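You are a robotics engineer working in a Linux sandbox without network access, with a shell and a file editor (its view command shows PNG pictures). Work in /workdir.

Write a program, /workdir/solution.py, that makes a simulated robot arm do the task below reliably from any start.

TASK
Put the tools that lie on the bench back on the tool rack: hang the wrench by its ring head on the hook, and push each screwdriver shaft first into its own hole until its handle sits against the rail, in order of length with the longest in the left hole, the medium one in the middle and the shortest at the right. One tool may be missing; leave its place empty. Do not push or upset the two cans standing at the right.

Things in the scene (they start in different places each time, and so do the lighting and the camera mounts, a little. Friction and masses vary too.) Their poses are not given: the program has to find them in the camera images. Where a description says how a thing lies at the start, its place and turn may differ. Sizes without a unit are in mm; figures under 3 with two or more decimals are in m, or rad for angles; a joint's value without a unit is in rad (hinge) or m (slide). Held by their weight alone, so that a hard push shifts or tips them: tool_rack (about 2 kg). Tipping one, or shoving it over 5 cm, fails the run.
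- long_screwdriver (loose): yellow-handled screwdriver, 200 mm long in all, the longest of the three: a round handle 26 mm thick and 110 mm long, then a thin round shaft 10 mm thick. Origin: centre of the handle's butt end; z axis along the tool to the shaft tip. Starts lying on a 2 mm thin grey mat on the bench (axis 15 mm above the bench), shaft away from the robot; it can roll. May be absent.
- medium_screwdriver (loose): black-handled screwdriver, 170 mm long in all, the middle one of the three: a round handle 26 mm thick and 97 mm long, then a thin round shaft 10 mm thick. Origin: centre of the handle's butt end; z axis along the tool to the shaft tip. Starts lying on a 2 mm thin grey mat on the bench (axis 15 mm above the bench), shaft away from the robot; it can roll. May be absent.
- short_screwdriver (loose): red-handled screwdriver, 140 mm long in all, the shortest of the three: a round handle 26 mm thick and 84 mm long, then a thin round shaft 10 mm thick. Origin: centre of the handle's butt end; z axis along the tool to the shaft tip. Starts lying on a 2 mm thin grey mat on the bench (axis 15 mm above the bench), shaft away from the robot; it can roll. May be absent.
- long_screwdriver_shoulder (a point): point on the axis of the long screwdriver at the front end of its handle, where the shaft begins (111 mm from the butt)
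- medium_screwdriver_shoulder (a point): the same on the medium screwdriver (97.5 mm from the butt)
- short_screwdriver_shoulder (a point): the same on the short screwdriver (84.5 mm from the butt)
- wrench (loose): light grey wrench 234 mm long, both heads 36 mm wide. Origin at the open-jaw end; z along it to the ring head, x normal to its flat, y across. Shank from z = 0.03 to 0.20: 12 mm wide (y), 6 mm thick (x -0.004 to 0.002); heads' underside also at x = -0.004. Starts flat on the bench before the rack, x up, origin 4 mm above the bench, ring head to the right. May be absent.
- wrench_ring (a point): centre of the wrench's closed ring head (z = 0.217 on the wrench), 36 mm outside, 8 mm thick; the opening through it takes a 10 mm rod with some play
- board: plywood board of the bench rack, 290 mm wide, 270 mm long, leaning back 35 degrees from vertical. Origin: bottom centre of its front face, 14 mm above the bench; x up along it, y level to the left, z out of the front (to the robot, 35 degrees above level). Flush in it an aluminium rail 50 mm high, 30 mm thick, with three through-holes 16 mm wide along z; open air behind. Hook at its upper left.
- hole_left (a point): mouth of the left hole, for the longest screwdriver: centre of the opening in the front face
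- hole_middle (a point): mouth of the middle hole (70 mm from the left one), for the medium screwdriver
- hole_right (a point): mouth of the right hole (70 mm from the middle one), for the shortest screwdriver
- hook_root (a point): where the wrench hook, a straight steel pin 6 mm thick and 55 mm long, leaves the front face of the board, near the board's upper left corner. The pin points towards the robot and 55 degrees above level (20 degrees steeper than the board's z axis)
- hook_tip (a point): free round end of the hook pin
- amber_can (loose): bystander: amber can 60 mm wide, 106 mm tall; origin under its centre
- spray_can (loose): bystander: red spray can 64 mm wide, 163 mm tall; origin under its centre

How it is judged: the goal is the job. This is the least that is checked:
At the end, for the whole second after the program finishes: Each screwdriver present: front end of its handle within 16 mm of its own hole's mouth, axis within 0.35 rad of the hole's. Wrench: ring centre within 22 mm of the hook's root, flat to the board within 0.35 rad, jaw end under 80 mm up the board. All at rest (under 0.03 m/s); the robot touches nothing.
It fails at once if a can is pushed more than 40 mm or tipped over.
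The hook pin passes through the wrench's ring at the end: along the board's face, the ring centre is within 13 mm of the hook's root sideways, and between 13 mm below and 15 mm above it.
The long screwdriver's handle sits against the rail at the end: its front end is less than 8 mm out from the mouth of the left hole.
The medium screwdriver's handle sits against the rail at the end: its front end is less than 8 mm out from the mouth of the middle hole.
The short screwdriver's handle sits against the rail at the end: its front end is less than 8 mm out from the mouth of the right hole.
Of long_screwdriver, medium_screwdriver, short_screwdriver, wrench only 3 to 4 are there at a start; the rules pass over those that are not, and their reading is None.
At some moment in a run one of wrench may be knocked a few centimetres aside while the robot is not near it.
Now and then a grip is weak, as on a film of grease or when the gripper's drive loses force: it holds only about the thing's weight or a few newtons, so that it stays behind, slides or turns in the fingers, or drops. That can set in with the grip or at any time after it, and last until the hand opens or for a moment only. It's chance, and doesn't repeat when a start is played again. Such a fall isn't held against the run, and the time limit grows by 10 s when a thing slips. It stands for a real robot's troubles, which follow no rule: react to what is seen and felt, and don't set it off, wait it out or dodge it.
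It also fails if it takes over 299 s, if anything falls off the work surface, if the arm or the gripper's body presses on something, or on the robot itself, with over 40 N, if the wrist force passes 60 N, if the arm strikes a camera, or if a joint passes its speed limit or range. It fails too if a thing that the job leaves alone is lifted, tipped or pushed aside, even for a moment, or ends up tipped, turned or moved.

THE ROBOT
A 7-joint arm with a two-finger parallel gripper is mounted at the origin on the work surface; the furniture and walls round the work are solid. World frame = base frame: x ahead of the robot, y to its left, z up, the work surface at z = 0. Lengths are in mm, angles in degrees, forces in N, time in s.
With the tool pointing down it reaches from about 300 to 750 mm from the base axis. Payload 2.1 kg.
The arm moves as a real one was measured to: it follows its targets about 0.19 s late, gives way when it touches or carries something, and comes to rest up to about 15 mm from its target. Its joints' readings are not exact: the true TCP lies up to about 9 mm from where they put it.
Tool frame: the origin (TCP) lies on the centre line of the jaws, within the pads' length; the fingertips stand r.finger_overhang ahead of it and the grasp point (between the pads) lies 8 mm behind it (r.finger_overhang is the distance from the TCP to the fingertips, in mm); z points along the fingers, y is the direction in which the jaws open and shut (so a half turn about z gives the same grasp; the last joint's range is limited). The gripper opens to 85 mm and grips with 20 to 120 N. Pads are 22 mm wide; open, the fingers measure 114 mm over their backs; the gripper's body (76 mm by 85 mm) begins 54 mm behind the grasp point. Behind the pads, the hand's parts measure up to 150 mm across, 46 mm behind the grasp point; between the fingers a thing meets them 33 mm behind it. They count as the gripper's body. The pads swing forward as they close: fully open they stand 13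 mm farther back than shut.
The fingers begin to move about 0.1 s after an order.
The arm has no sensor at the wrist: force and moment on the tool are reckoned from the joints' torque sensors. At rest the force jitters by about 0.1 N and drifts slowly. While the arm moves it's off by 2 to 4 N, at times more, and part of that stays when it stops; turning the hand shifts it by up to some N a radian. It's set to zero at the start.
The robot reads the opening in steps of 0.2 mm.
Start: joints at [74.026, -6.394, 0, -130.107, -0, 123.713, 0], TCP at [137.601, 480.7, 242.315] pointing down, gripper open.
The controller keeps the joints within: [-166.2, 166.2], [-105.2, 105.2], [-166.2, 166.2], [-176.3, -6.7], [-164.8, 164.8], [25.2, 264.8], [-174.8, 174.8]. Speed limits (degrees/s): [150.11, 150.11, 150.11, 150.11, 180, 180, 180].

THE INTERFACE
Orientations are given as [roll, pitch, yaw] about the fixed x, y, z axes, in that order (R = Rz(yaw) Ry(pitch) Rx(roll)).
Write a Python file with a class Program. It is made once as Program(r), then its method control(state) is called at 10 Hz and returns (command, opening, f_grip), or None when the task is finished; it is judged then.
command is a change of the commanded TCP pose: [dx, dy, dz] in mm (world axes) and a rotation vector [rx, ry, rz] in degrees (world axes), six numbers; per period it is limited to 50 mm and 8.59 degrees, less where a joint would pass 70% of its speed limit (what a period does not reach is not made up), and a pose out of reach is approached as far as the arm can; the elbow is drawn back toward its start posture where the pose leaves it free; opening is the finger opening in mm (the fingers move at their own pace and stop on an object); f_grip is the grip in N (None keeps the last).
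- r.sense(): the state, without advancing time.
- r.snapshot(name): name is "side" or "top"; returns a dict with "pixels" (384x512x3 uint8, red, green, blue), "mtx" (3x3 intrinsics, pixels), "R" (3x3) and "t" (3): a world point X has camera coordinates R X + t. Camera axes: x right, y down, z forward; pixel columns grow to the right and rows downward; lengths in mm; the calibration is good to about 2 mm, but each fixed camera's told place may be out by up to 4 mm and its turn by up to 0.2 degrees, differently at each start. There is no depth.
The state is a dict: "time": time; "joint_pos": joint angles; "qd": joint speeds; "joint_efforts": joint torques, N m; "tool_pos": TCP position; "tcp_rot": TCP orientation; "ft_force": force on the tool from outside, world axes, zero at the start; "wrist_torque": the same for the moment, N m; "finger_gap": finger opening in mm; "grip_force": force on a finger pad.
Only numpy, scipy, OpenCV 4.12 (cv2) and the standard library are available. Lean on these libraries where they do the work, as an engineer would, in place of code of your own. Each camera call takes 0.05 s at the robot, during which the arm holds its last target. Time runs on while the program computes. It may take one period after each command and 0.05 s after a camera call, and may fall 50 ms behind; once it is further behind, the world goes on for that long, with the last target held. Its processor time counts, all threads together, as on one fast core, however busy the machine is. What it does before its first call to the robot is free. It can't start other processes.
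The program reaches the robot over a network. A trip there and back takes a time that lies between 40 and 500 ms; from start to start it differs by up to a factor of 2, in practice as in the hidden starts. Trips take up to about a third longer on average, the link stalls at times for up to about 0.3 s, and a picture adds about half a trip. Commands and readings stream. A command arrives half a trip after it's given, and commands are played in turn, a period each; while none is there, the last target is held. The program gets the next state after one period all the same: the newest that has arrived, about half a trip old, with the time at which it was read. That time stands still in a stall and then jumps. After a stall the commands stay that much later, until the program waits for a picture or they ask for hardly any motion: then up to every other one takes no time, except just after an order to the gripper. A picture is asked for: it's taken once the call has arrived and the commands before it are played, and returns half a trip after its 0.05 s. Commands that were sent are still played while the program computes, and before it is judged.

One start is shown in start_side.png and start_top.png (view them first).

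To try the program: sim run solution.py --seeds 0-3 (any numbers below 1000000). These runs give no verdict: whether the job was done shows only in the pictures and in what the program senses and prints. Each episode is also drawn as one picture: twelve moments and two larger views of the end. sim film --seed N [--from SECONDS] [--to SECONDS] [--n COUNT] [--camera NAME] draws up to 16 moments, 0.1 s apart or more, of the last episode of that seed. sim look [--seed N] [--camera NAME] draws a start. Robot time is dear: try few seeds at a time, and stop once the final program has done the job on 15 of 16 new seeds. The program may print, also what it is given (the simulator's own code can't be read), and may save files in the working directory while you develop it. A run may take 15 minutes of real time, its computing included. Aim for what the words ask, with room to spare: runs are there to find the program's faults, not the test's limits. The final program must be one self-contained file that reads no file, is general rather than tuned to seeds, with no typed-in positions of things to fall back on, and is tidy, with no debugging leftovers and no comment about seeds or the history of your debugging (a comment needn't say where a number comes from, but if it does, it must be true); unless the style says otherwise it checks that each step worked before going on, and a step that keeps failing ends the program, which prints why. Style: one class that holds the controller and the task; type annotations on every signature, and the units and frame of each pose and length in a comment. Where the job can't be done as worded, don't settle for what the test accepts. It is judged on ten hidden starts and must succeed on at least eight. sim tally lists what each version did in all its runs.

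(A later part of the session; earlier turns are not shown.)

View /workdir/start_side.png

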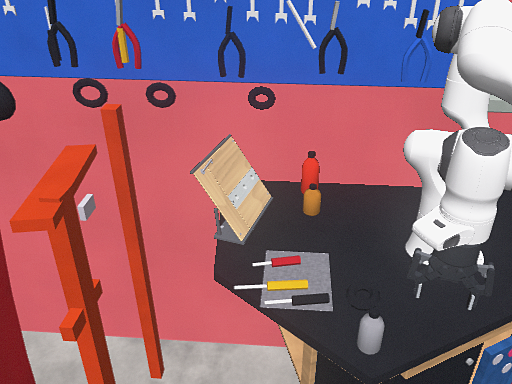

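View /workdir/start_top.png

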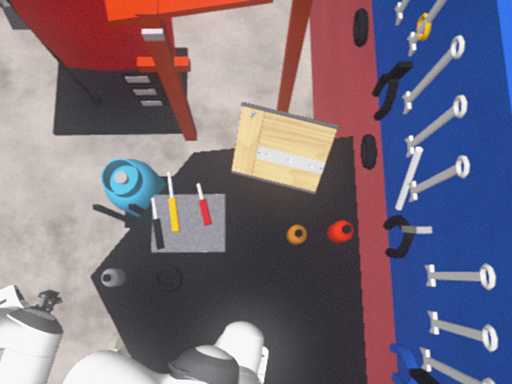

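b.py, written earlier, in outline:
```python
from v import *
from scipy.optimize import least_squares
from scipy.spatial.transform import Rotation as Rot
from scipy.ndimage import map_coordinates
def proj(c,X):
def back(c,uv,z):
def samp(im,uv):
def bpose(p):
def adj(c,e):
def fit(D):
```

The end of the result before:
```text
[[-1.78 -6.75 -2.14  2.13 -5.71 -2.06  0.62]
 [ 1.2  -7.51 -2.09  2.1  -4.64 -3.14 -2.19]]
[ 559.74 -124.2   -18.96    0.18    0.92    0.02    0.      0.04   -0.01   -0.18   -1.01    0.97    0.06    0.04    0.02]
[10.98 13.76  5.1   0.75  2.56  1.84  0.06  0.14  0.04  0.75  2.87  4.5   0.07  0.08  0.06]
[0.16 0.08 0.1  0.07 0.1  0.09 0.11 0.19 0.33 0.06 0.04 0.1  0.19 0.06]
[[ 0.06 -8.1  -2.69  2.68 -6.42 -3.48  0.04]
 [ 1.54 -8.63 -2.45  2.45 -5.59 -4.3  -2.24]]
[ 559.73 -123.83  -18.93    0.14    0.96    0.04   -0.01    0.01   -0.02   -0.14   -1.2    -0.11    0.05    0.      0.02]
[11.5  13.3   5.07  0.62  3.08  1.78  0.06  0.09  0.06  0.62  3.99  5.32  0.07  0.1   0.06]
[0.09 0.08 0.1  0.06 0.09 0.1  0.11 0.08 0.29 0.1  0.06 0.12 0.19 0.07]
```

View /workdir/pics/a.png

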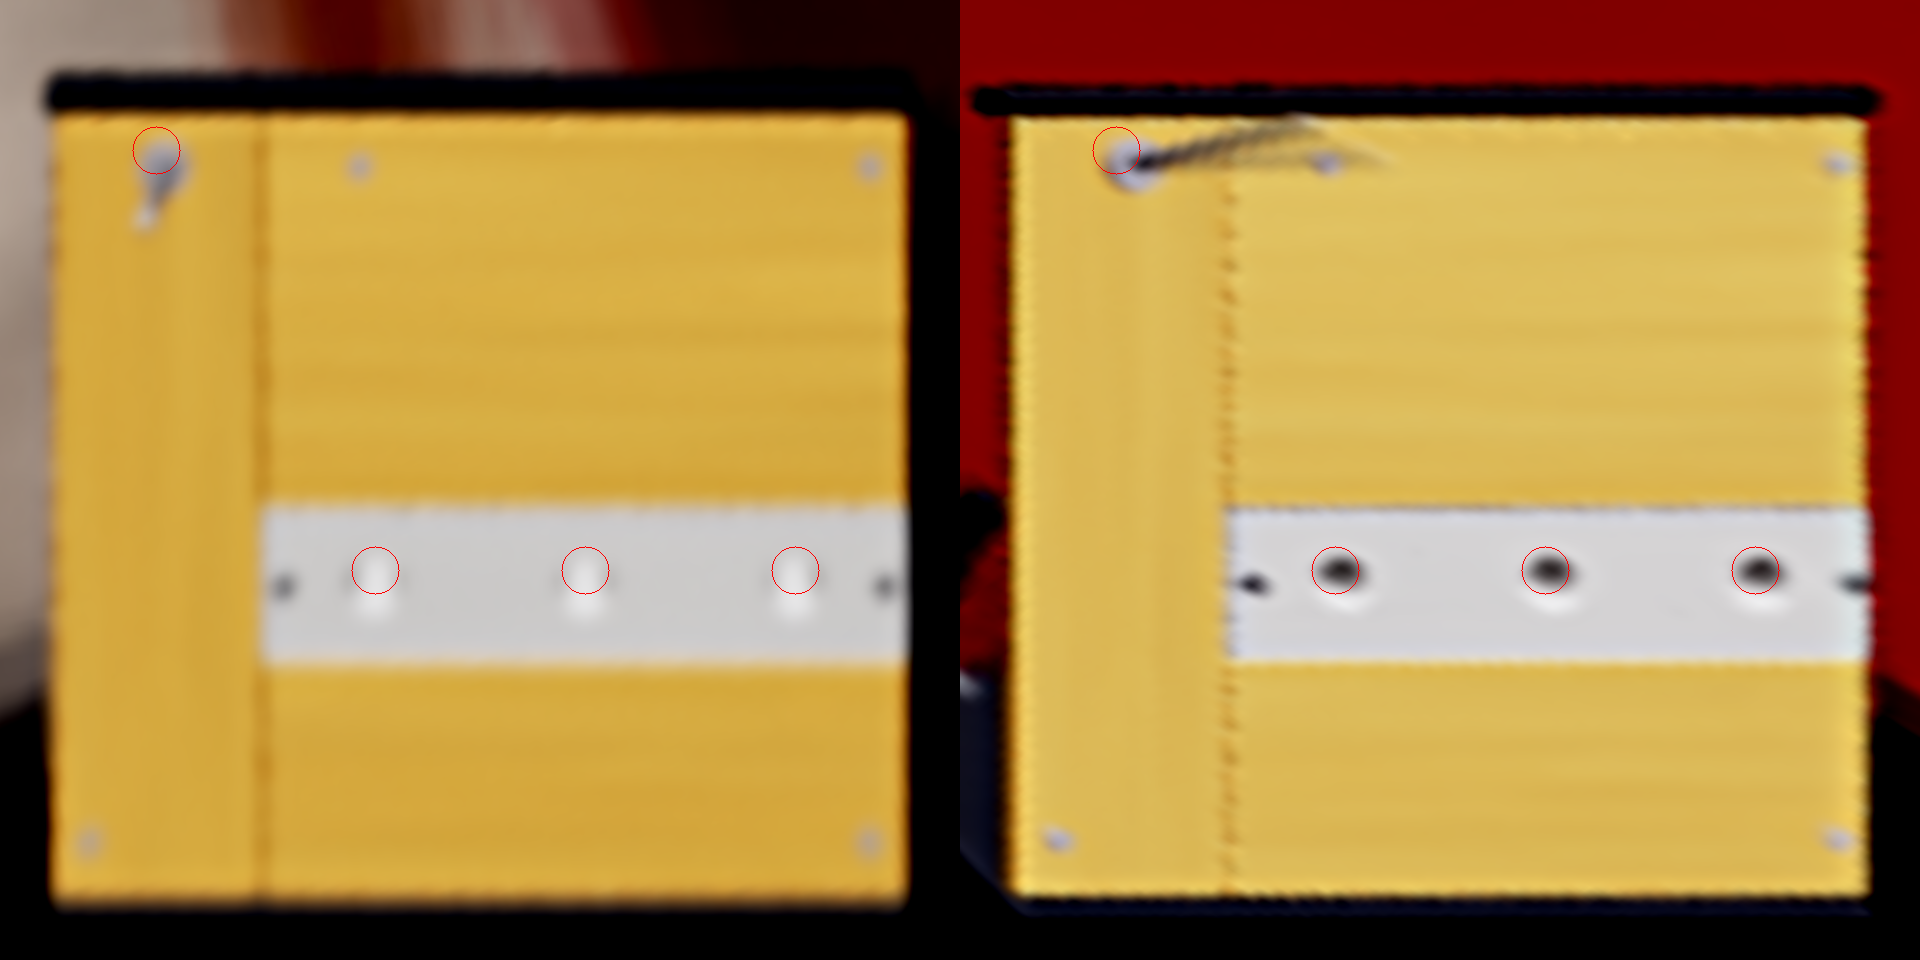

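```bash
cd /workdir; cat > e1.py <<'E'
import numpy as np, pickle
from scipy.spatial.transform import Rotation as Rot
def ori(yaw,tilt): return Rot.from_euler('xyz',[180,-tilt,yaw],degrees=True)
class Program:
    def __init__(s,r):
        s.r=r; s.g=s.task(); s.log=[]; s.snaps=[]
        s.p=np.array([137.601,480.7,242.315]); s.R=ori(74.026,0)
    def control(s,st):
        s.st=st
        try: p,R,o=next(s.g)
        except StopIteration:
            pickle.dump((s.log,s.snaps),open('data/e1.pkl','wb')); return None
        c=np.r_[p-s.p,(R*s.R.inv()).as_rotvec(degrees=True)]; s.p,s.R=p,R
        s.log.append((st,p,R.as_matrix()))
        return c,o,40
    def mv(s,p,R,n,w,o=0):
        p0,R0=s.p,s.R; p=np.array(p,float)
        for i in range(1,n+w+1):
            u=min(1,i/n);u=u*u*(3-2*u)
            yield p0+(p-p0)*u,Rot.from_rotvec((R*R0.inv()).as_rotvec()*u)*R0,o
    def snap(s): s.snaps.append({n:s.r.snapshot(n) for n in('top','side')})
    def task(s):
        yield from s.mv([450,200,200],ori(0,30),25,5)
        yield from s.mv([480,200,60],ori(0,30),12,15); s.snap()
        for d in np.eye(3):
            for sg in(1,-1):
                for i in range(15): yield s.p+sg*d,s.R,0
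                for i in range(5): yield s.p,s.R,0
        yield from s.mv([400,0,50],ori(0,0),15,10); s.snap()
        f0=s.st['ft_force'][2]
        while s.st['ft_force'][2]-f0<15 and s.p[2]>-25: yield s.p-[0,0,1.5],s.R,0
        yield from s.mv(s.p,s.R,1,5)
        yield from s.mv([420,-20,180],ori(0,0),10,0)
        yield from s.mv([520,-130,180],ori(-20,-5),15,10,26); s.snap()
        yield from s.mv([600,-30,200],ori(-20,55),20,10,12); s.snap()
E
sim run e1.py --seeds 5; cat > p1.py <<'E'
from b import *
log,sn=pickle.load(open('data/e1.pkl','rb'))
np.set_printoptions(precision=1)
for i,(st,p,R) in enumerate(log):
    if i%3==0 or 205<i<250: print(i,'%.2f'%st['time'],p,st['tool_pos']-p,(Rot.from_euler('xyz',st['tcp_rot'],degrees=True)*Rot.from_matrix(R).inv()).as_rotvec(degrees=True),st['ft_force'],st['finger_gap'])
print(st)
save('a',np.vstack([np.hstack([crop(s[n]['pixels'],130,50,380,340,2) for s in sn]) for n in('top','side')]))
E
python3 p1.py
```

View /workdir/pics/a.png

```text
seed 5: ran (33.93 s)
  peaks (forces smoothed over 0.04 s; joint_speed as a share of its limit): {'wrist_N': 20.5, 'joint_speed': 0.7}
seed 5 drawn, picture: /workdir/pics/film_17_5.png
1 run
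0 0.00 [139.1 479.4 242.1] [-1.6  1.  -0.9] [-0.2  0.2  0.3] [0. 0. 0.] 85.491
3 0.12 [159.  461.4 239.4] [-21.5  18.9   1.8] [-1.4  1.8  5. ] [ 0. -0. -0.] 85.491
6 0.56 [197.4 427.  234.2] [-55.4  49.3   3.9] [-4.1  5.2 12.8] [-0.2  1.2 -0.4] 25.461
9 0.86 [247.6 381.9 227.4] [-80.9  78.8   4.8] [-6.   7.8 18.9] [ 0.5 -0.1  0.2] 0.0
12 1.16 [303.2 331.9 219.9] [-91.1  90.9   7.4] [-7.   9.  22.1] [ 0.1 -0.5 -0. ] 0.0
15 1.46 [357.7 282.9 212.5] [-92.8  91.2   8.2] [-7.1  9.3 22.8] [ 0.7 -0.8  0.7] 0.0
18 1.74 [404.7 240.7 206.1] [-87.6  83.8   7.5] [-6.6  8.9 21.4] [-0.1 -0.2  1. ] 0.0
21 2.06 [437.6 211.2 201.7] [-65.3  58.7   6.2] [-4.9  6.8 16. ] [ 1.  -1.7 -0.1] 0.0
24 2.37 [450. 200. 200.] [-36.3  26.7   5. ] [-2.9  3.7  8.4] [ 0.  -1.2  0.8] 0.0
27 2.66 [450. 200. 200.] [-13.9   0.8  -2.6] [-1.2  1.7  2. ] [ 1.5 -1.7 -0.3] 0.0
30 2.96 [450.6 200.  197.2] [-6.3 -5.1 -1.7] [-0.7  1.1  0. ] [ 0.8 -0.3  0.3] 0.0
33 3.26 [457.8 200.  163.7] [-13.4  -3.9  32.2] [-0.7  1.   0. ] [ 0.2 -1.1  0.1] 0.0
36 3.57 [468.7 200.  112.7] [-23.   -4.5  77.4] [-0.9  0.5 -0. ] [ 0.4 -0.8  1.4] 0.0
39 3.87 [477.8 200.   70.4] [-26.5  -8.4  83.2] [-1.7 -0.2 -0.1] [ 0.2 -1.2  1.9] 0.0
42 4.16 [480. 200.  60.] [-19.1  -7.6  44.2] [-1.5 -0.1 -0.1] [ 0.2 -0.9  0.2] 0.0
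45 4.46 [480. 200.  60.] [-10.2  -4.1   4.5] [-0.5  0.8  0. ] [0.8 0.1 1.1] 0.0
48 4.74 [480. 200.  60.] [-5.6 -2.4 -4. ] [-0.2  1.  -0. ] [ 1.1 -1.8  0.8] 0.0
51 5.06 [480. 200.  60.] [-4.6 -2.1 -3.3] [-0.2  0.9 -0. ] [ 0.5 -1.5  0.5] 0.0
54 5.36 [480. 200.  60.] [-4.5 -2.3 -3.3] [-0.2  0.9 -0. ] [ 0.8 -1.5  0.5] 0.0
57 5.67 [481. 200.  60.] [-5.4 -2.7 -3.4] [-0.2  0.9 -0. ] [ 1.  -2.1 -0.1] 0.0
60 6.34 [484. 200.  60.] [-8.1 -2.8 -3.3] [-0.2  0.8 -0.1] [ 1.1 -1.7  0.2] 0.0
63 6.65 [487. 200.  60.] [-8.4 -3.2 -1.8] [-0.2  0.6 -0.2] [ 1.2 -1.8 -0. ] 0.0
66 6.95 [490. 200.  60.] [-8.5 -3.5 -0.6] [-0.2  0.4 -0.3] [ 0.7 -0.9 -0.2] 0.0
69 7.23 [493. 200.  60.] [-8.6 -3.6 -0.7] [-0.1  0.3 -0.4] [-0.2 -1.6 -0.3] 0.0
72 7.54 [495. 200.  60.] [-7.5 -3.7 -0.7] [-0.1  0.2 -0.5] [-0.4 -1.  -0.2] 0.0
75 7.84 [495. 200.  60.] [-4.7 -3.7 -0.8] [-0.   0.  -0.6] [-0.5 -1.4 -0.7] 0.0
78 8.15 [493. 200.  60.] [-2.3 -3.6 -1. ] [-0.1  0.  -0.6] [-0.6 -1.1 -0.1] 0.0
81 8.45 [490. 200.  60.] [ 0.5 -3.2 -1.1] [-0.1  0.  -0.6] [-0.1 -1.1 -0.1] 0.0
84 8.76 [487. 200.  60.] [ 3.  -2.  -1.1] [-0.1  0.  -0.4] [ 0.3 -1.2  0.3] 0.0
87 9.05 [484. 200.  60.] [ 5.3 -1.1 -1.3] [-0.1  0.1 -0.3] [ 0.3 -1.4  0.6] 0.0
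90 9.28 [481. 200.  60.] [ 6.2 -0.9 -2.5] [-0.1  0.3 -0.2] [ 1.3 -1.1  1.7] 0.0
93 9.65 [480. 200.  60.] [ 4.6 -0.8 -4. ] [-0.2  0.5 -0.1] [ 1.5 -1.2  1.6] 0.0
96 9.95 [480. 200.  60.] [ 2.5 -0.9 -5.3] [-0.3  0.7 -0. ] [ 1.7 -1.2  0.6] 0.0
99 10.25 [480. 203.  60.] [ 2.1 -3.8 -5.5] [-0.3  0.7 -0. ] [ 1.9 -1.3  0.3] 0.0
102 10.54 [480. 206.  60.] [ 1.6 -5.6 -5.5] [-0.3  0.7  0.1] [ 1.6 -0.7 -0. ] 0.0
105 10.83 [480. 209.  60.] [ 0.5 -5.9 -5.5] [-0.2  0.7  0.4] [ 1.1 -1.1  1.4] 0.0
108 11.15 [480. 212.  60.] [-0.7 -6.1 -5.5] [-0.2  0.7  0.7] [ 1.2 -1.7  0.1] 0.0
111 11.46 [480. 215.  60.] [-1.9 -6.1 -5.5] [-0.1  0.7  0.8] [ 1.3 -1.5  0. ] 0.0
114 11.76 [480. 215.  60.] [-3.2 -2.7 -5.3] [0.1 0.8 0.8] [-0.3 -1.6  0.2] 0.0
117 12.05 [480. 214.  60.] [-3.8 -0.  -5.3] [0.1 0.8 0.8] [ 0.3 -1.5  0.2] 0.0
120 12.36 [480. 211.  60.] [-3.6  2.3 -5.5] [0.1 0.8 0.8] [-0.1 -1.2  0. ] 0.0
123 12.65 [480. 208.  60.] [-2.5  2.8 -5.6] [0.  0.8 0.5] [ 0.1 -1.5  1. ] 0.0
126 12.95 [480. 205.  60.] [-1.5  3.1 -5.8] [-0.1  0.8  0.2] [ 0.3 -0.7  0.7] 0.0
129 13.26 [480. 202.  60.] [-0.5  3.8 -5.9] [-0.1  0.8  0. ] [ 0.3 -1.3 -0.1] 0.0
132 13.55 [480. 200.  60.] [ 0.2  3.6 -6.1] [-0.3  0.7 -0. ] [ 0.3 -1.  -0.8] 0.0
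135 13.85 [480. 200.  60.] [ 0.7  1.6 -6.3] [-0.4  0.6  0.1] [ 1.1 -1.  -0.5] 0.0
138 14.14 [480. 200.  62.] [ 0.7  1.5 -8.3] [-0.4  0.6  0.1] [ 1.  -1.  -0.1] 0.0
141 14.45 [480. 200.  65.] [  0.7   1.5 -11.3] [-0.4  0.6  0.1] [ 1.  -0.9 -0.2] 0.0
144 14.73 [480. 200.  68.] [  1.2   1.6 -13.4] [-0.4  0.5  0.1] [ 0.5 -1.3 -0.1] 0.0
147 15.06 [480. 200.  71.] [  3.1   1.9 -12.7] [-0.3  0.1 -0. ] [-0.6 -1.1  0.8] 0.0
150 15.26 [480. 200.  74.] [  3.5   2.  -13.8] [-0.2  0.1 -0.2] [-0.7 -0.6  0. ] 0.0
153 15.65 [480. 200.  75.] [  3.5   1.8 -11.2] [-0.3  0.  -0.3] [ 0.4 -1.  -0.6] 0.0
156 15.95 [480. 200.  75.] [ 3.9  0.9 -8.8] [-0.4 -0.  -0.3] [-0.4 -0.5 -0.3] 0.0
159 16.26 [480. 200.  72.] [ 3.8 -0.2 -5.6] [-0.5 -0.  -0.4] [ 0.4 -1.  -0.7] 0.0
162 16.55 [480. 200.  69.] [ 3.7 -1.  -2.9] [-0.5  0.  -0.5] [ 1.1 -1.3 -0.2] 0.0
165 16.86 [480. 200.  66.] [ 3.  -1.5 -0.5] [-0.5  0.1 -0.5] [ 0.3 -1.   1.2] 0.0
168 17.14 [480. 200.  63.] [ 2.3 -1.8  2.1] [-0.6  0.1 -0.3] [ 0.2 -1.3  1.3] 0.0
171 17.45 [480. 200.  60.] [ 1.4 -2.2  3.9] [-0.7  0.  -0.2] [ 0.5 -0.9  0.4] 0.0
174 17.75 [480. 200.  60.] [-0.7 -2.8  0.7] [-0.6  0.2 -0.1] [ 0.9 -1.   0.1] 0.0
177 18.05 [479.  197.5  59.9] [-0.9 -0.6 -1.2] [-0.6 -0.1 -0.2] [ 1.4 -1.1 -0.3] 0.0
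180 18.35 [466.  164.9  58.2] [12.1 32.   0.4] [-0.6 -4.9 -0.1] [ 1.3 -1.1 -0.2] 0.0
183 18.66 [444.  110.   55.5] [31.6 77.6 -0.1] [ -0.7 -11.6  -0.2] [ 0.2 -0.4  0.2] 0.0
186 18.94 [420.7  51.9  52.6] [43.3 95.1 -6.8] [ -0.8 -13.1  -0.8] [ 1.8 -0.6  0.7] 0.0
189 19.26 [403.9   9.7  50.5] [46.9 93.2 -2.8] [  0.6 -12.8  -2.6] [ 2.1 -0.6  1.9] 0.0
192 19.56 [400.   0.  50.] [28.8 49.5 -3.5] [ 0.3 -7.5 -1.2] [ 2.4 -1.3  1.2] 0.0
195 19.85 [400.   0.  50.] [15.3 25.  -4.4] [ 0.2 -3.8 -0.6] [ 2.4 -1.1  0.2] 0.0
198 20.15 [400.   0.  50.] [13.8 21.6 -4.9] [ 0.2 -3.5 -0.5] [ 2.5 -0.6  0.1] 0.0
201 20.46 [400.   0.  50.] [13.5 22.3 -5.2] [ 0.1 -3.4 -0.4] [ 2.3 -1.3  0.2] 0.0
204 21.18 [400.    0.   45.5] [13.3 22.1 -1.1] [ 0.  -3.4 -0.4] [ 2.6 -1.9  0.9] 0.0
206 21.38 [400.    0.   42.5] [13.2 21.5  1.8] [-0.  -3.3 -0.5] [ 3.1 -1.6  1.1] 0.0
207 21.48 [400.   0.  41.] [13.1 21.4  3.2] [-0.  -3.3 -0.5] [ 3.3 -1.3  1.2] 0.0
208 21.57 [400.    0.   39.5] [12.7 21.3  4.5] [-0.1 -3.3 -0.4] [ 3.1 -1.4  0.8] 0.0
209 21.68 [400.   0.  38.] [12.1 21.1  5.6] [-0.1 -3.2 -0.4] [ 3.5 -1.4  0.9] 0.0
210 21.78 [400.    0.   36.5] [11.4 21.   6.7] [-0.2 -3.2 -0.4] [ 3.2 -0.9  0.8] 0.0
211 21.88 [400.   0.  35.] [10.8 20.9  7.4] [-0.2 -3.  -0.4] [ 3.4 -0.7  0.4] 0.0
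212 21.98 [400.    0.   33.5] [10.1 20.8  7.9] [-0.2 -2.9 -0.4] [ 3.3 -1.   0.8] 0.0
213 22.06 [400.   0.  32.] [ 9.3 20.7  8.3] [-0.2 -2.7 -0.4] [ 3.4 -1.7  0.6] 0.0
214 22.18 [400.    0.   30.5] [ 8.  20.6  8. ] [-0.2 -2.5 -0.5] [ 3.  -0.6  0.3] 0.0
215 22.27 [400.   0.  29.] [ 7.  20.5  8. ] [-0.2 -2.3 -0.5] [ 3.2 -0.2  0.4] 0.0
216 22.38 [400.    0.   27.5] [ 6.5 20.5  8.2] [-0.2 -2.2 -0.5] [ 3.4 -0.9  1.3] 0.0
217 22.48 [400.   0.  26.] [ 6.3 20.6  8.2] [-0.2 -2.2 -0.5] [ 2.5 -1.2  1.2] 0.0
218 22.58 [400.    0.   24.5] [ 6.1 20.6  8.2] [-0.1 -2.2 -0.5] [ 2.  -1.3  0.9] 0.0
219 22.67 [400.   0.  23.] [ 5.9 20.7  8.4] [-0.1 -2.2 -0.5] [ 2.5 -0.6  1. ] 0.0
220 22.78 [400.    0.   21.5] [ 5.7 20.7  8.1] [-0.1 -2.2 -0.5] [ 2.4 -0.5  1.3] 0.0
221 22.88 [400.   0.  20.] [ 5.5 20.7  8.2] [-0.1 -2.2 -0.5] [ 2.7 -0.9  0.2] 0.0
222 22.98 [400.    0.   18.5] [ 5.3 20.8  8.1] [-0.1 -2.2 -0.5] [ 2.6 -1.2  0.4] 0.0
223 23.02 [400.   0.  17.] [ 5.3 20.8  9.1] [-0.1 -2.2 -0.5] [ 2.6 -1.   0.7] 0.0
224 23.16 [400.    0.   15.5] [ 5.  20.8  8.5] [-0.  -2.2 -0.5] [ 2.4 -1.7  0.2] 0.0
225 23.28 [400.   0.  14.] [ 4.7 20.8  8.2] [-0.  -2.2 -0.5] [ 2.1 -0.9  1.2] 0.0
226 23.38 [400.    0.   12.5] [ 4.5 20.9  8.2] [-0.  -2.2 -0.5] [ 2.1 -1.5  1.8] 0.0
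227 23.48 [400.   0.  11.] [ 4.3 20.9  8.3] [ 0.  -2.2 -0.5] [ 2.1 -1.1  1.3] 0.0
228 23.56 [400.    0.    9.5] [ 4.1 20.9  8.6] [ 0.  -2.2 -0.5] [ 2.3 -1.3  0.5] 0.0
229 23.67 [400.   0.   8.] [ 3.9 20.9  8.5] [ 0.  -2.2 -0.5] [ 2.  -1.9  0.6] 0.0
230 23.77 [400.    0.    6.5] [ 3.6 20.9  8.5] [ 0.  -2.2 -0.5] [ 2.6 -2.3  0.7] 0.0
231 23.88 [400.   0.   5.] [ 3.4 20.9  8.4] [ 0.  -2.2 -0.5] [ 2.4 -2.6  0.5] 0.0
232 23.98 [400.    0.    3.5] [ 3.3 20.9  8.5] [ 0.  -2.2 -0.5] [ 2.2 -2.1  0.1] 0.0
233 24.07 [400.   0.   2.] [ 3.3 20.9  8.5] [ 0.  -2.2 -0.5] [ 2.  -2.5  0.8] 0.0
234 24.18 [400.    0.    0.5] [ 3.4 20.9  9.9] [-0.  -2.2 -0.5] [-3.2 -2.4 10.8] 0.0
235 24.27 [400.   0.  -1.] [ 3.4 20.9 11.4] [-0.  -2.2 -0.5] [-3.3 -2.8 11.3] 0.0
236 24.38 [400.    0.   -2.5] [ 3.3 20.9 12.8] [-0.1 -2.2 -0.4] [-3.5 -2.5 12.1] 0.0
237 24.48 [400.   0.  -4.] [ 3.3 20.9 14.3] [-0.1 -2.2 -0.4] [-3.7 -2.4 13. ] 0.0
238 24.58 [400.    0.   -5.5] [ 3.3 20.9 15.8] [-0.1 -2.2 -0.4] [-4.1 -2.3 13.7] 0.0
239 24.68 [400.   0.  -7.] [ 3.3 20.9 17.3] [-0.2 -2.2 -0.3] [-4.4 -2.3 14.7] 0.0
240 24.78 [400.   0.  -7.] [ 3.4 20.9 17.3] [-0.2 -2.2 -0.3] [-4.9 -2.2 15.3] 0.0
241 24.87 [400.   0.  -7.] [ 3.4 20.9 17.3] [-0.2 -2.2 -0.3] [-5.1 -2.4 15.8] 0.0
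242 24.97 [400.   0.  -7.] [ 3.4 20.9 17.3] [-0.2 -2.2 -0.3] [-5.5 -2.3 16.5] 0.0
243 25.07 [400.   0.  -7.] [ 3.4 20.9 17.3] [-0.3 -2.3 -0.3] [-5.7 -2.3 17.4] 0.0
244 25.16 [400.   0.  -7.] [ 3.4 20.9 17.3] [-0.3 -2.3 -0.3] [-5.7 -2.4 17.7] 0.0
245 25.28 [400.   0.  -7.] [ 3.4 20.9 17.3] [-0.3 -2.3 -0.2] [-5.9 -2.4 18.2] 0.0
246 25.38 [400.6  -0.6  -1.8] [ 2.8 21.5 12. ] [-0.3 -2.3 -0.2] [-6.  -2.3 18.4] 0.0
247 25.48 [402.1  -2.1  12.4] [ 1.3 23.  -2.2] [-0.3 -2.3 -0.2] [-6.1 -2.3 18.7] 0.0
248 25.57 [404.3  -4.3  33.4] [ -1.   25.3 -23.2] [-0.3 -2.3 -0.2] [-6.2 -2.4 18.9] 0.0
249 25.68 [407.   -7.   58.8] [ -3.6  28.  -48.5] [-0.3 -2.3 -0.2] [-5.4 -2.  15. ] 0.0
252 25.98 [415.7 -15.7 139.6] [  -2.    34.6 -113.4] [-0.3 -2.6 -0.3] [ 2.8 -1.1 -2.8] 0.0
255 26.27 [420. -20. 180.] [ 11.7  29.5 -74.5] [-0.6 -2.9 -0.4] [ 2.2 -0.7 -1.5] 0.0
258 26.58 [430.4 -31.4 180. ] [ 3.6 34.1 -5.8] [-1.1 -4.4  1.7] [ 2.3 -1.1  1. ] 0.621
261 26.88 [455.2 -58.7 180. ] [-21.1  55.3  -0.5] [-1.4 -5.4  5.8] [1.4 0.7 0.2] 26.081999999999997
264 27.17 [484.8 -91.3 180. ] [-33.6  64.2   0.9] [-1.6 -6.   8.4] [ 1.4 -0.4 -0.7] 26.081999999999997
267 27.48 [ 509.6 -118.6  180. ] [-28.4  56.9   1.1] [-1.9 -5.7  7.5] [ 2.1 -1.2 -0.3] 26.081999999999997
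270 27.77 [ 520. -130.  180.] [-12.1  39.2  -0.1] [-2.  -4.7  4.4] [ 2.8 -0.8  0. ] 26.081999999999997
273 28.07 [ 520. -130.  180.] [ 5.3 22.  -1.9] [-2.  -3.8  1.4] [ 2.1 -1.7  0.1] 26.081999999999997
276 28.38 [ 520. -130.  180.] [ 8.6 20.  -2.6] [-2.  -3.5  0.9] [ 2.6 -1.4 -0.7] 26.081999999999997
279 28.68 [ 520. -130.  180.] [ 8.6 19.8 -2.5] [-2.  -3.5  0.9] [ 2.2 -1.2 -0. ] 26.081999999999997
282 29.32 [ 522.2 -127.2  180.6] [ 6.2 16.2 -3. ] [-1.4 -1.9  0.8] [ 2.3 -1.4 -0.2] 26.081999999999997
285 29.61 [ 532.5 -114.4  183.1] [-3.7  5.  -5.6] [1.2 5.3 0.7] [ 1.8 -2.  -0.5] 12.005999999999998
288 29.93 [548.2 -94.8 187. ] [-1.  -4.3 -9.4] [ 4.  10.9  0.3] [ 2.6 -2.8  0.8] 12.005999999999998
291 30.23 [566.  -72.5 191.5] [ -2.8 -11.7 -11. ] [ 4.5 13.8  0. ] [ 1.  -1.4  0.9] 12.005999999999998
294 30.52 [582.7 -51.6 195.7] [ -5.9  -9.2 -10. ] [ 3.5 13.9 -0.1] [ 1.5 -0.9  0.6] 12.005999999999998
297 30.82 [595.1 -36.1 198.8] [-16.6  -5.7  -9.9] [ 3.6 15.  -0.4] [ 0.4 -1.5  0.5] 12.005999999999998
300 31.13 [600. -30. 200.] [-16.7  -1.   -6.8] [ 2.7 10.2 -0.3] [-1.  -1.3 -0.5] 12.005999999999998
303 31.42 [600. -30. 200.] [-7.   9.  -5.3] [ 1.3  5.6 -0.5] [-0.4 -0.1 -1.2] 12.005999999999998
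306 31.73 [600. -30. 200.] [-4.3 10.1 -3.8] [ 1.2  4.8 -0.6] [-0.9 -1.4 -0.8] 12.005999999999998
309 32.02 [600. -30. 200.] [-4.2 10.  -3.6] [ 1.2  4.7 -0.6] [-0.9 -1.4 -0.6] 12.005999999999998
{'time': 32.125, 'joint_pos': array([  -5.8,    2.5,    2.8, -135.9, -117.2,  164.5,  129.1]), 'qd': array([ 0. , -0. , -0. , -0. ,  0. , -0.1,  0. ]), 'joint_efforts': array([  1.3, -28.9,   1.4,  21.2,   0.3,   0.1,   0.6]), 'tool_pos': array([595.8, -20. , 196.4]), 'tcp_rot': array([179.2, -50.1, -19.9]), 'ft_force': array([-1. , -1.4, -0.6]), 'wrist_torque': array([-0. ,  1.3, -0.2]), 'grip_force': 0.0, 'finger_gap': 12.005999999999998}
```

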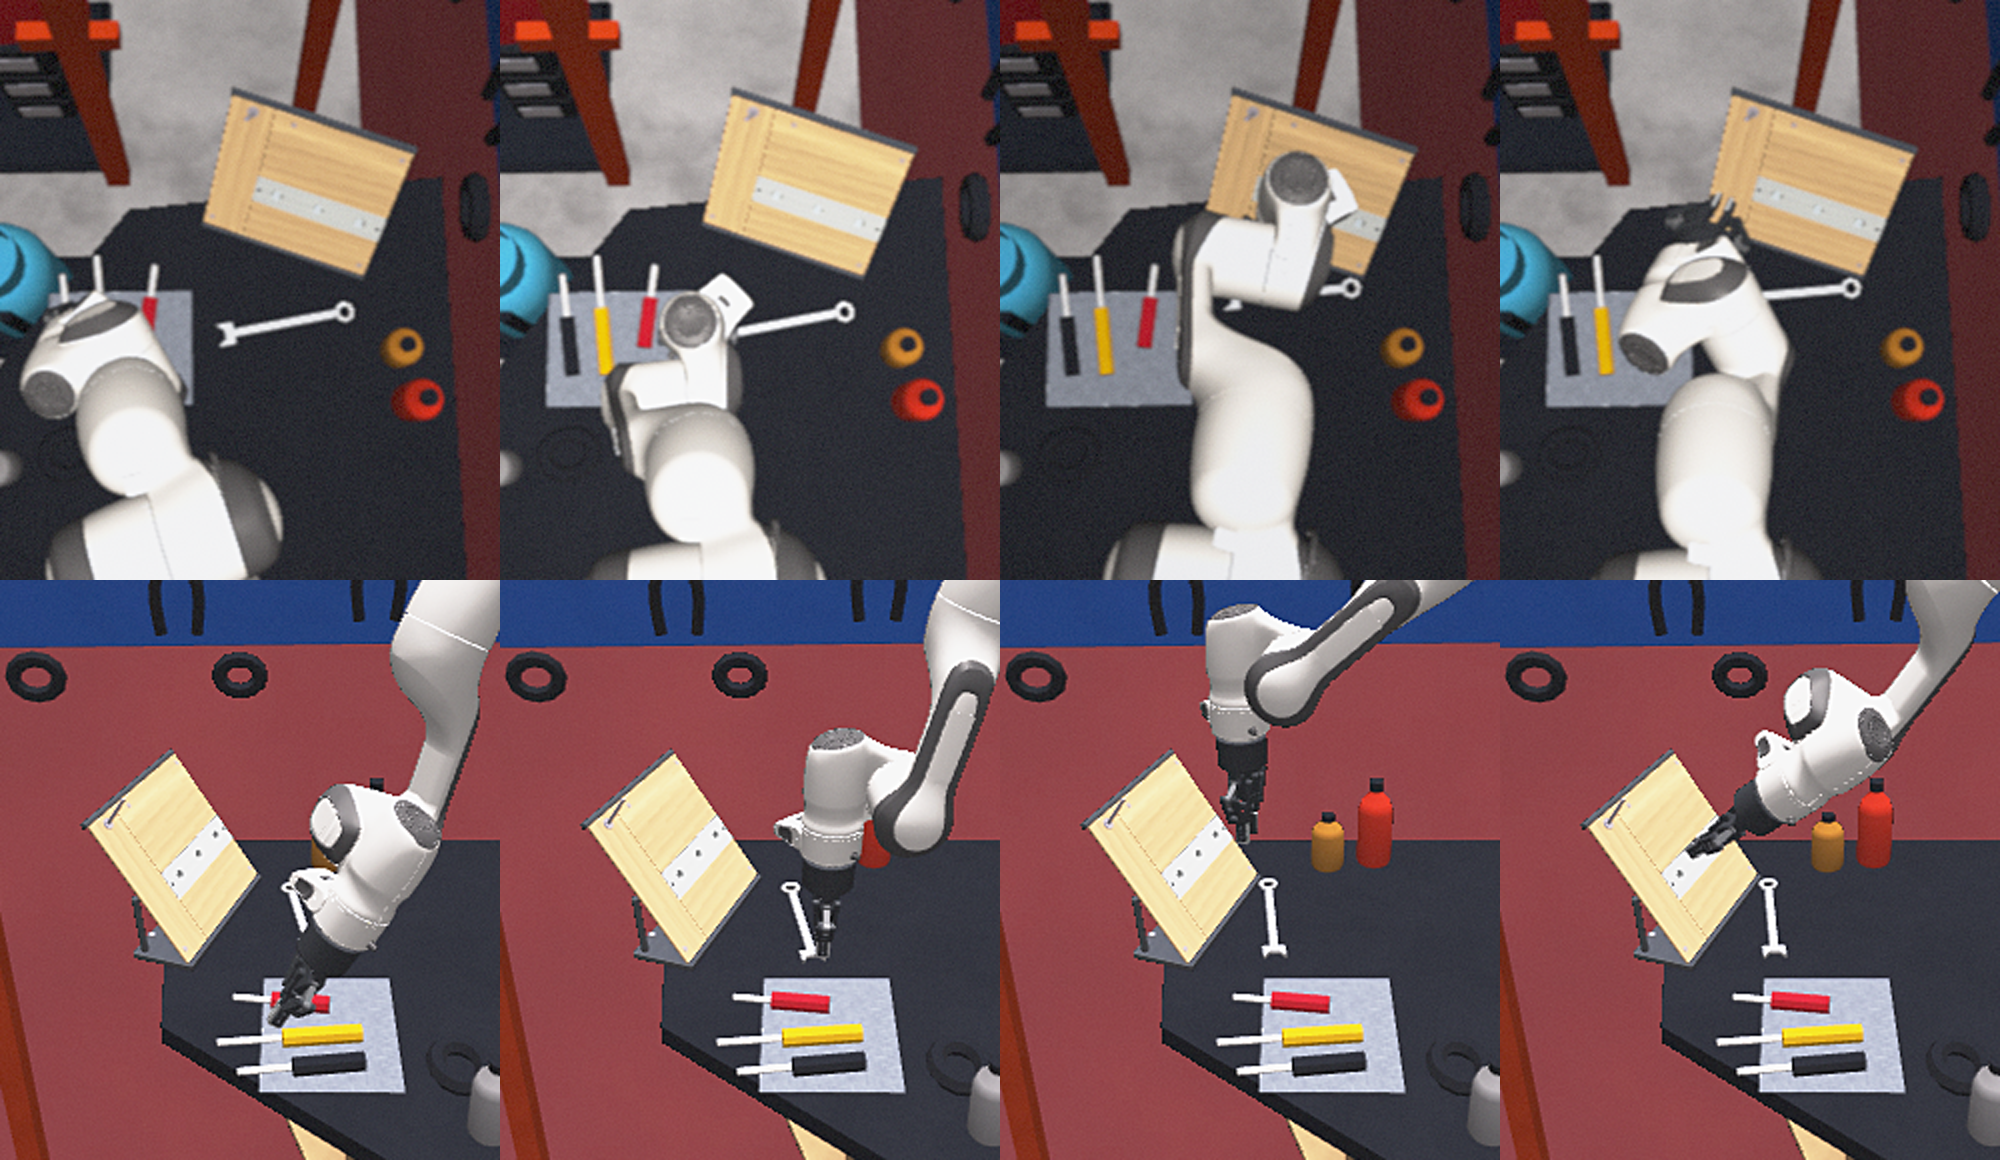

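```bash
cd /workdir; cat > k.py <<'E'
from b import *
DH=[(0,333,0),(0,0,-90),(0,316,90),(82.5,0,90),(-82.5,384,-90),(0,0,90),(88,0,90)]
def fk(q,L=0):
    T=np.eye(4);F=[]
    for (a,d,al),t in zip(DH,q):
        A=np.eye(4);Rx=Rot.from_euler('x',al,degrees=True).as_matrix();A[:3,:3]=Rx@Rot.from_euler('z',t,degrees=True).as_matrix();A[:3,3]=Rx@[a,0,d];T=T@A;F.append(T)
    p=T[:3,3]+L*T[:3,2]
    J=np.array([np.r_[np.cross(f[:3,2],p-f[:3,3])*np.pi/180,f[:3,2]] for f in F]).T
    return p,T[:3,:3],J
if __name__=='__main__':
  log,sn=pickle.load(open('data/e1.pkl','rb'))
  for i in(0,50,200,309):
    st=log[i][0];p,R,J=fk(st['joint_pos']);o=R.T@(st['tool_pos']-p);print(o,(Rot.from_matrix(R).inv()*Rot.from_euler('xyz',st['tcp_rot'],degrees=True)).as_rotvec(degrees=True))
  for i in list(range(45,178,2))+list(range(178,310,8)):
    st,p,R=log[i];_,_,J=fk(st['joint_pos'],o[2])
    e=np.r_[p-st['tool_pos'],(Rot.from_matrix(R)*Rot.from_euler('xyz',st['tcp_rot'],degrees=True).inv()).as_rotvec(degrees=True)]
    print(i,st['joint_pos'],np.linalg.solve(np.delete(J,2,1),e))
E
python3 k.py
```

View /workdir/pics/film_17_5.png

```text
[ -0.   -0.  269.4] [ 0.  0. -0.]
[  0.   -0.  269.4] [ 0. -0.  0.]
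[  0.   -0.  269.4] [0. 0. 0.]
[ -0.   -0.  269.4] [ 0. -0.  0.]
45 [   7.52   11.79   10.3  -142.16  -99.79  169.05  114.19] [ 0.11  2.08  2.27 -3.43 -0.2   3.47]
47 [   7.52   13.79   10.21 -140.71 -101.62  169.05  115.93] [ 0.21  0.04  0.8  -1.49 -0.19  1.64]
49 [   7.52   13.86   10.21 -140.49 -101.75  169.05  116.05] [ 0.21 -0.02  0.59 -1.36 -0.19  1.52]
51 [   7.52   13.86   10.21 -140.47 -101.77  169.05  116.07] [ 0.21 -0.02  0.57 -1.34 -0.19  1.5 ]
53 [   7.52   13.86   10.2  -140.47 -101.77  169.05  116.07] [ 0.22 -0.02  0.57 -1.34 -0.19  1.5 ]
55 [   7.52   13.86   10.18 -140.47 -101.78  169.05  116.07] [ 0.25 -0.02  0.57 -1.33 -0.18  1.5 ]
57 [   7.55   13.86   10.12 -140.47 -101.78  169.05  116.07] [ 0.22  0.08  0.71 -1.2  -0.15  1.32]
59 [   7.66   13.86   10.02 -140.47 -101.78  169.05  116.09] [ 0.11  0.28  0.98 -0.94 -0.1   0.95]
61 [   7.68   13.86    9.95 -140.37 -101.78  169.05  116.09] [ 0.07  0.49  1.17 -0.69 -0.06  0.58]
63 [   7.71   13.86    9.85 -140.2  -101.78  169.05  116.09] [ 0.05  0.69  1.27 -0.43 -0.01  0.23]
65 [   7.74   13.88    9.74 -140.01 -101.78  169.05  116.09] [ 0.03  0.88  1.36 -0.18  0.05 -0.13]
67 [   7.78   14.02    9.64 -139.77 -101.78  169.05  116.09] [ 0.    0.95  1.4   0.08  0.1  -0.49]
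69 [   7.81   14.22    9.53 -139.49 -101.78  169.05  116.09] [-0.02  0.95  1.4   0.35  0.15 -0.85]
71 [   7.85   14.46    9.42 -139.16 -101.78  169.05  116.09] [-0.04  0.92  1.36  0.62  0.21 -1.22]
73 [   7.89   14.66    9.32 -138.87 -101.78  169.05  116.09] [ 0.02  0.71  1.07  0.63  0.23 -1.21]
75 [   7.93   14.83    9.22 -138.62 -101.78  169.05  116.07] [ 0.08  0.53  0.83  0.63  0.26 -1.18]
77 [   7.99   14.91    9.16 -138.54 -101.78  169.05  116.07] [ 0.13  0.35  0.61  0.5   0.26 -0.99]
79 [   8.05   14.92    9.11 -138.54 -101.78  169.05  116.07] [ 0.2   0.13  0.33  0.24  0.24 -0.6 ]
81 [   8.12   14.92    9.09 -138.54 -101.78  169.05  116.07] [ 0.25 -0.07  0.06 -0.03  0.21 -0.22]
83 [   8.21   14.92    9.09 -138.54 -101.78  169.05  116.07] [ 0.25 -0.28 -0.22 -0.29  0.17  0.15]
85 [   8.3    14.92    9.09 -138.54 -101.78  169.05  116.07] [ 0.25 -0.49 -0.5  -0.56  0.14  0.53]
87 [   8.38   14.92    9.09 -138.58 -101.78  169.05  116.07] [ 0.27 -0.69 -0.74 -0.82  0.11  0.91]
89 [   8.44   14.92    9.09 -138.74 -101.78  169.05  116.07] [ 0.3  -0.9  -0.85 -1.09  0.08  1.28]
91 [   8.5    14.92    9.09 -138.91 -101.78  169.05  116.07] [ 0.33 -1.1  -0.95 -1.35  0.04  1.66]
93 [   8.54   14.92    9.09 -139.01 -101.78  169.05  116.07] [ 0.3  -1.1  -0.86 -1.35  0.04  1.66]
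95 [   8.58   14.92    9.09 -139.15 -101.86  169.05  116.12] [ 0.26 -1.1  -0.72 -1.26  0.04  1.61]
97 [   8.62   14.92    9.09 -139.24 -101.94  169.05  116.21] [ 0.36 -1.07 -0.59 -0.99 -0.02  1.43]
99 [   8.62   14.92    9.09 -139.24 -101.94  169.05  116.21] [ 0.62 -1.01 -0.51 -0.6  -0.14  1.27]
101 [   8.69   14.92    9.09 -139.24 -101.94  169.05  116.21] [ 0.81 -0.95 -0.44 -0.21 -0.26  1.11]
103 [   8.89   14.92    9.09 -139.24 -101.94  169.05  116.25] [ 0.89 -0.89 -0.36  0.19 -0.38  0.91]
105 [   9.09   14.92    9.09 -139.24 -101.94  169.05  116.29] [ 0.95 -0.82 -0.28  0.58 -0.5   0.7 ]
107 [   9.32   14.92    9.09 -139.24 -101.94  169.05  116.34] [ 0.98 -0.75 -0.19  0.98 -0.62  0.49]
109 [   9.53   14.92    9.09 -139.24 -101.94  169.05  116.38] [ 1.04 -0.69 -0.11  1.37 -0.75  0.27]
111 [   9.77   14.92    9.09 -139.24 -101.79  169.05  116.4 ] [ 1.06 -0.62 -0.02  1.62 -0.87  0.08]
113 [  10.04   14.92    9.09 -139.24 -101.46  169.05  116.4 ] [ 0.8  -0.62 -0.02  1.29 -0.87  0.08]
115 [  10.28   14.92    9.09 -139.24 -101.18  169.05  116.4 ] [ 0.55 -0.61 -0.02  1.01 -0.87  0.08]
117 [  10.39   14.92    9.06 -139.24 -101.11  169.05  116.4 ] [ 0.34 -0.65 -0.06  0.74 -0.81  0.17]
119 [  10.53   14.92    8.9  -139.24 -101.11  169.05  116.4 ] [ 0.09 -0.72 -0.14  0.35 -0.65  0.35]
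121 [  10.64   14.92    8.71 -139.24 -101.11  169.05  116.4 ] [-0.09 -0.8  -0.22 -0.04 -0.49  0.54]
123 [  10.66   14.92    8.47 -139.24 -101.11  169.05  116.4 ] [-0.14 -0.87 -0.3  -0.43 -0.32  0.73]
125 [  10.66   14.92    8.27 -139.24 -101.11  169.05  116.4 ] [-0.21 -0.94 -0.37 -0.82 -0.16  0.91]
127 [  10.66   14.92    8.1  -139.24 -101.11  169.05  116.4 ] [-0.3  -1.01 -0.45 -1.21 -0.    1.1 ]
129 [  10.66   14.92    7.93 -139.24 -101.11  169.05  116.4 ] [-0.41 -1.08 -0.52 -1.6   0.15  1.28]
131 [  10.66   14.92    7.79 -139.24 -101.19  169.05  116.4 ] [-0.53 -1.15 -0.6  -1.91  0.3   1.46]
133 [  10.66   14.92    7.63 -139.24 -101.49  169.05  116.43] [-0.37 -1.15 -0.59 -1.61  0.34  1.45]
135 [  10.66   14.92    7.51 -139.24 -101.8   169.05  116.59] [-0.25 -1.15 -0.59 -1.3   0.36  1.31]
137 [  10.66   14.92    7.5  -139.24 -101.85  169.05  116.61] [-0.26 -1.32 -0.69 -0.92  0.4   0.95]
139 [  10.66   14.92    7.5  -139.24 -101.85  169.05  116.61] [-0.29 -1.66 -0.88 -0.24  0.48  0.27]
141 [  10.66   14.92    7.5  -139.24 -101.85  169.05  116.61] [-0.32 -2.   -1.08  0.43  0.55 -0.41]
143 [  10.66   14.87    7.5  -139.24 -101.85  169.05  116.61] [-0.35 -2.3  -1.28  1.1   0.63 -1.1 ]
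145 [  10.66   14.67    7.5  -139.24 -101.85  169.05  116.61] [-0.38 -2.43 -1.47  1.78  0.7  -1.79]
147 [  10.66   14.39    7.5  -139.25 -101.78  169.05  116.61] [-0.41 -2.49 -1.64  2.4   0.78 -2.49]
149 [  10.66   14.09    7.5  -139.39 -101.26  169.05  116.31] [-0.44 -2.54 -1.7   2.6   0.85 -2.91]
151 [  10.66   13.77    7.5  -139.58 -100.57  169.05  115.67] [-0.46 -2.56 -1.71  2.64  0.92 -3.01]
153 [  10.66   13.47    7.5  -139.76 -100.    169.05  115.11] [-0.46 -2.26 -1.54  2.12  0.91 -2.5 ]
155 [  10.66   13.18    7.45 -139.93  -99.33  169.05  114.43] [-0.41 -1.98 -1.37  1.5   0.92 -1.87]
157 [  10.66   12.97    7.38 -140.06  -99.1   169.05  114.17] [-0.33 -1.6  -1.14  0.94  0.9  -1.26]
159 [  10.66   12.94    7.31 -140.1   -99.09  169.06  114.13] [-0.24 -1.24 -0.9   0.23  0.84 -0.52]
161 [  10.66   12.94    7.25 -140.12  -99.09  169.07  114.12] [-0.16 -0.9  -0.69 -0.46  0.77  0.2 ]
163 [  10.67   12.94    7.2  -140.18  -99.09  169.07  114.12] [-0.09 -0.56 -0.43 -1.16  0.71  0.91]
165 [  10.73   12.94    7.14 -140.23  -99.09  169.07  114.12] [-0.06 -0.22 -0.18 -1.86  0.66  1.63]
167 [  10.76   12.94    7.11 -140.28  -99.14  169.07  114.12] [-0.04  0.13  0.06 -2.51  0.6   2.34]
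169 [  10.76   12.94    7.09 -140.3   -99.63  169.07  114.35] [ 0.    0.47  0.28 -2.72  0.53  2.82]
171 [  10.76   13.03    7.09 -140.3  -100.29  169.07  114.96] [ 0.04  0.72  0.48 -2.77  0.45  2.93]
173 [  10.76   13.25    7.09 -140.3  -100.97  169.07  115.65] [ 0.04  0.5   0.49 -2.1   0.44  2.26]
175 [  10.76   13.48    7.09 -140.3  -101.61  169.07  116.32] [ 0.05  0.28  0.49 -1.47  0.44  1.6 ]
177 [  10.76   13.58    7.09 -140.3  -101.78  169.07  116.51] [-0.37  0.02  0.21 -0.64  0.78  0.44]
178 [  10.76   13.58    7.09 -140.3  -101.79  169.07  116.51] [-1.57 -0.42 -0.57  1.18  1.76 -2.3 ]
186 [   5.91   12.66    4.08 -145.72  -77.54  174.55   86.99] [-12.36  -9.35 -17.66  55.51   6.97 -66.32]
194 [ -18.35    4.39   21.01 -156.48   -6.1   164.97    9.07] [-2.47 -2.62 -0.21  7.06 -6.56 -9.9 ]
202 [ -14.74    4.13   16.92 -156.48   -4.41  163.77    6.72] [-2.28 -1.93 -0.03  3.99 -5.14 -6.5 ]
210 [  -9.97    4.13   12.21 -156.63   -4.14  163.77    6.56] [-2.73  0.44  0.33  2.   -3.   -5.09]
218 [  -6.67    5.73    8.84 -156.65   -4.14  164.47    6.56] [-2.9   1.23  0.61  1.   -1.56 -4.36]
226 [  -4.09    7.94    6.2  -156.65   -4.14  166.71    6.56] [-2.9   1.39  0.92  0.82 -1.73 -4.23]
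234 [  -2.09    9.91    4.2  -156.57   -4.14  168.65    6.56] [-2.88  1.83  1.22  1.   -1.62 -4.36]
242 [  -0.52    9.91    2.81 -156.57   -4.14  168.68    6.56] [-2.92  3.35  1.46  1.58 -0.31 -4.76]
250 [   0.1     9.87    2.25 -156.57   -4.13  168.69    6.56] [ -2.16 -14.99  -0.1   11.72 -17.03 -13.95]
258 [  -0.61  -13.88    1.35 -150.51   -0.98  140.5     1.83] [-4.97  1.14  3.59  2.18 -6.75 -4.96]
266 [  -4.25   -6.84   -1.7  -141.13   -0.98  136.27    3.23] [-7.22  9.75 12.59  2.29 -8.87 -0.92]
274 [  -7.91    5.54   -3.68 -125.72   -0.23  130.23    7.48] [-2.72  1.65  3.56  1.7  -5.83 -2.76]
282 [  -8.18    5.77   -3.53 -125.39   -0.23  130.02    7.68] [-2.17  0.63  1.86  1.3  -3.37 -2.26]
290 [  -7.74    3.36   -0.9  -132.22   -4.09  146.22   14.43] [  1.36  -6.76 -12.56  -7.26  19.36   7.75]
298 [  -8.25    1.09    0.12 -139.43  -82.41  170.96   90.71] [ -0.16   2.71   7.55 -60.42   0.68  59.86]
306 [  -5.8     2.55    2.76 -135.95 -117.21  164.51  129.03] [  0.27   0.04   0.32 -14.58  -2.54  14.25]
```

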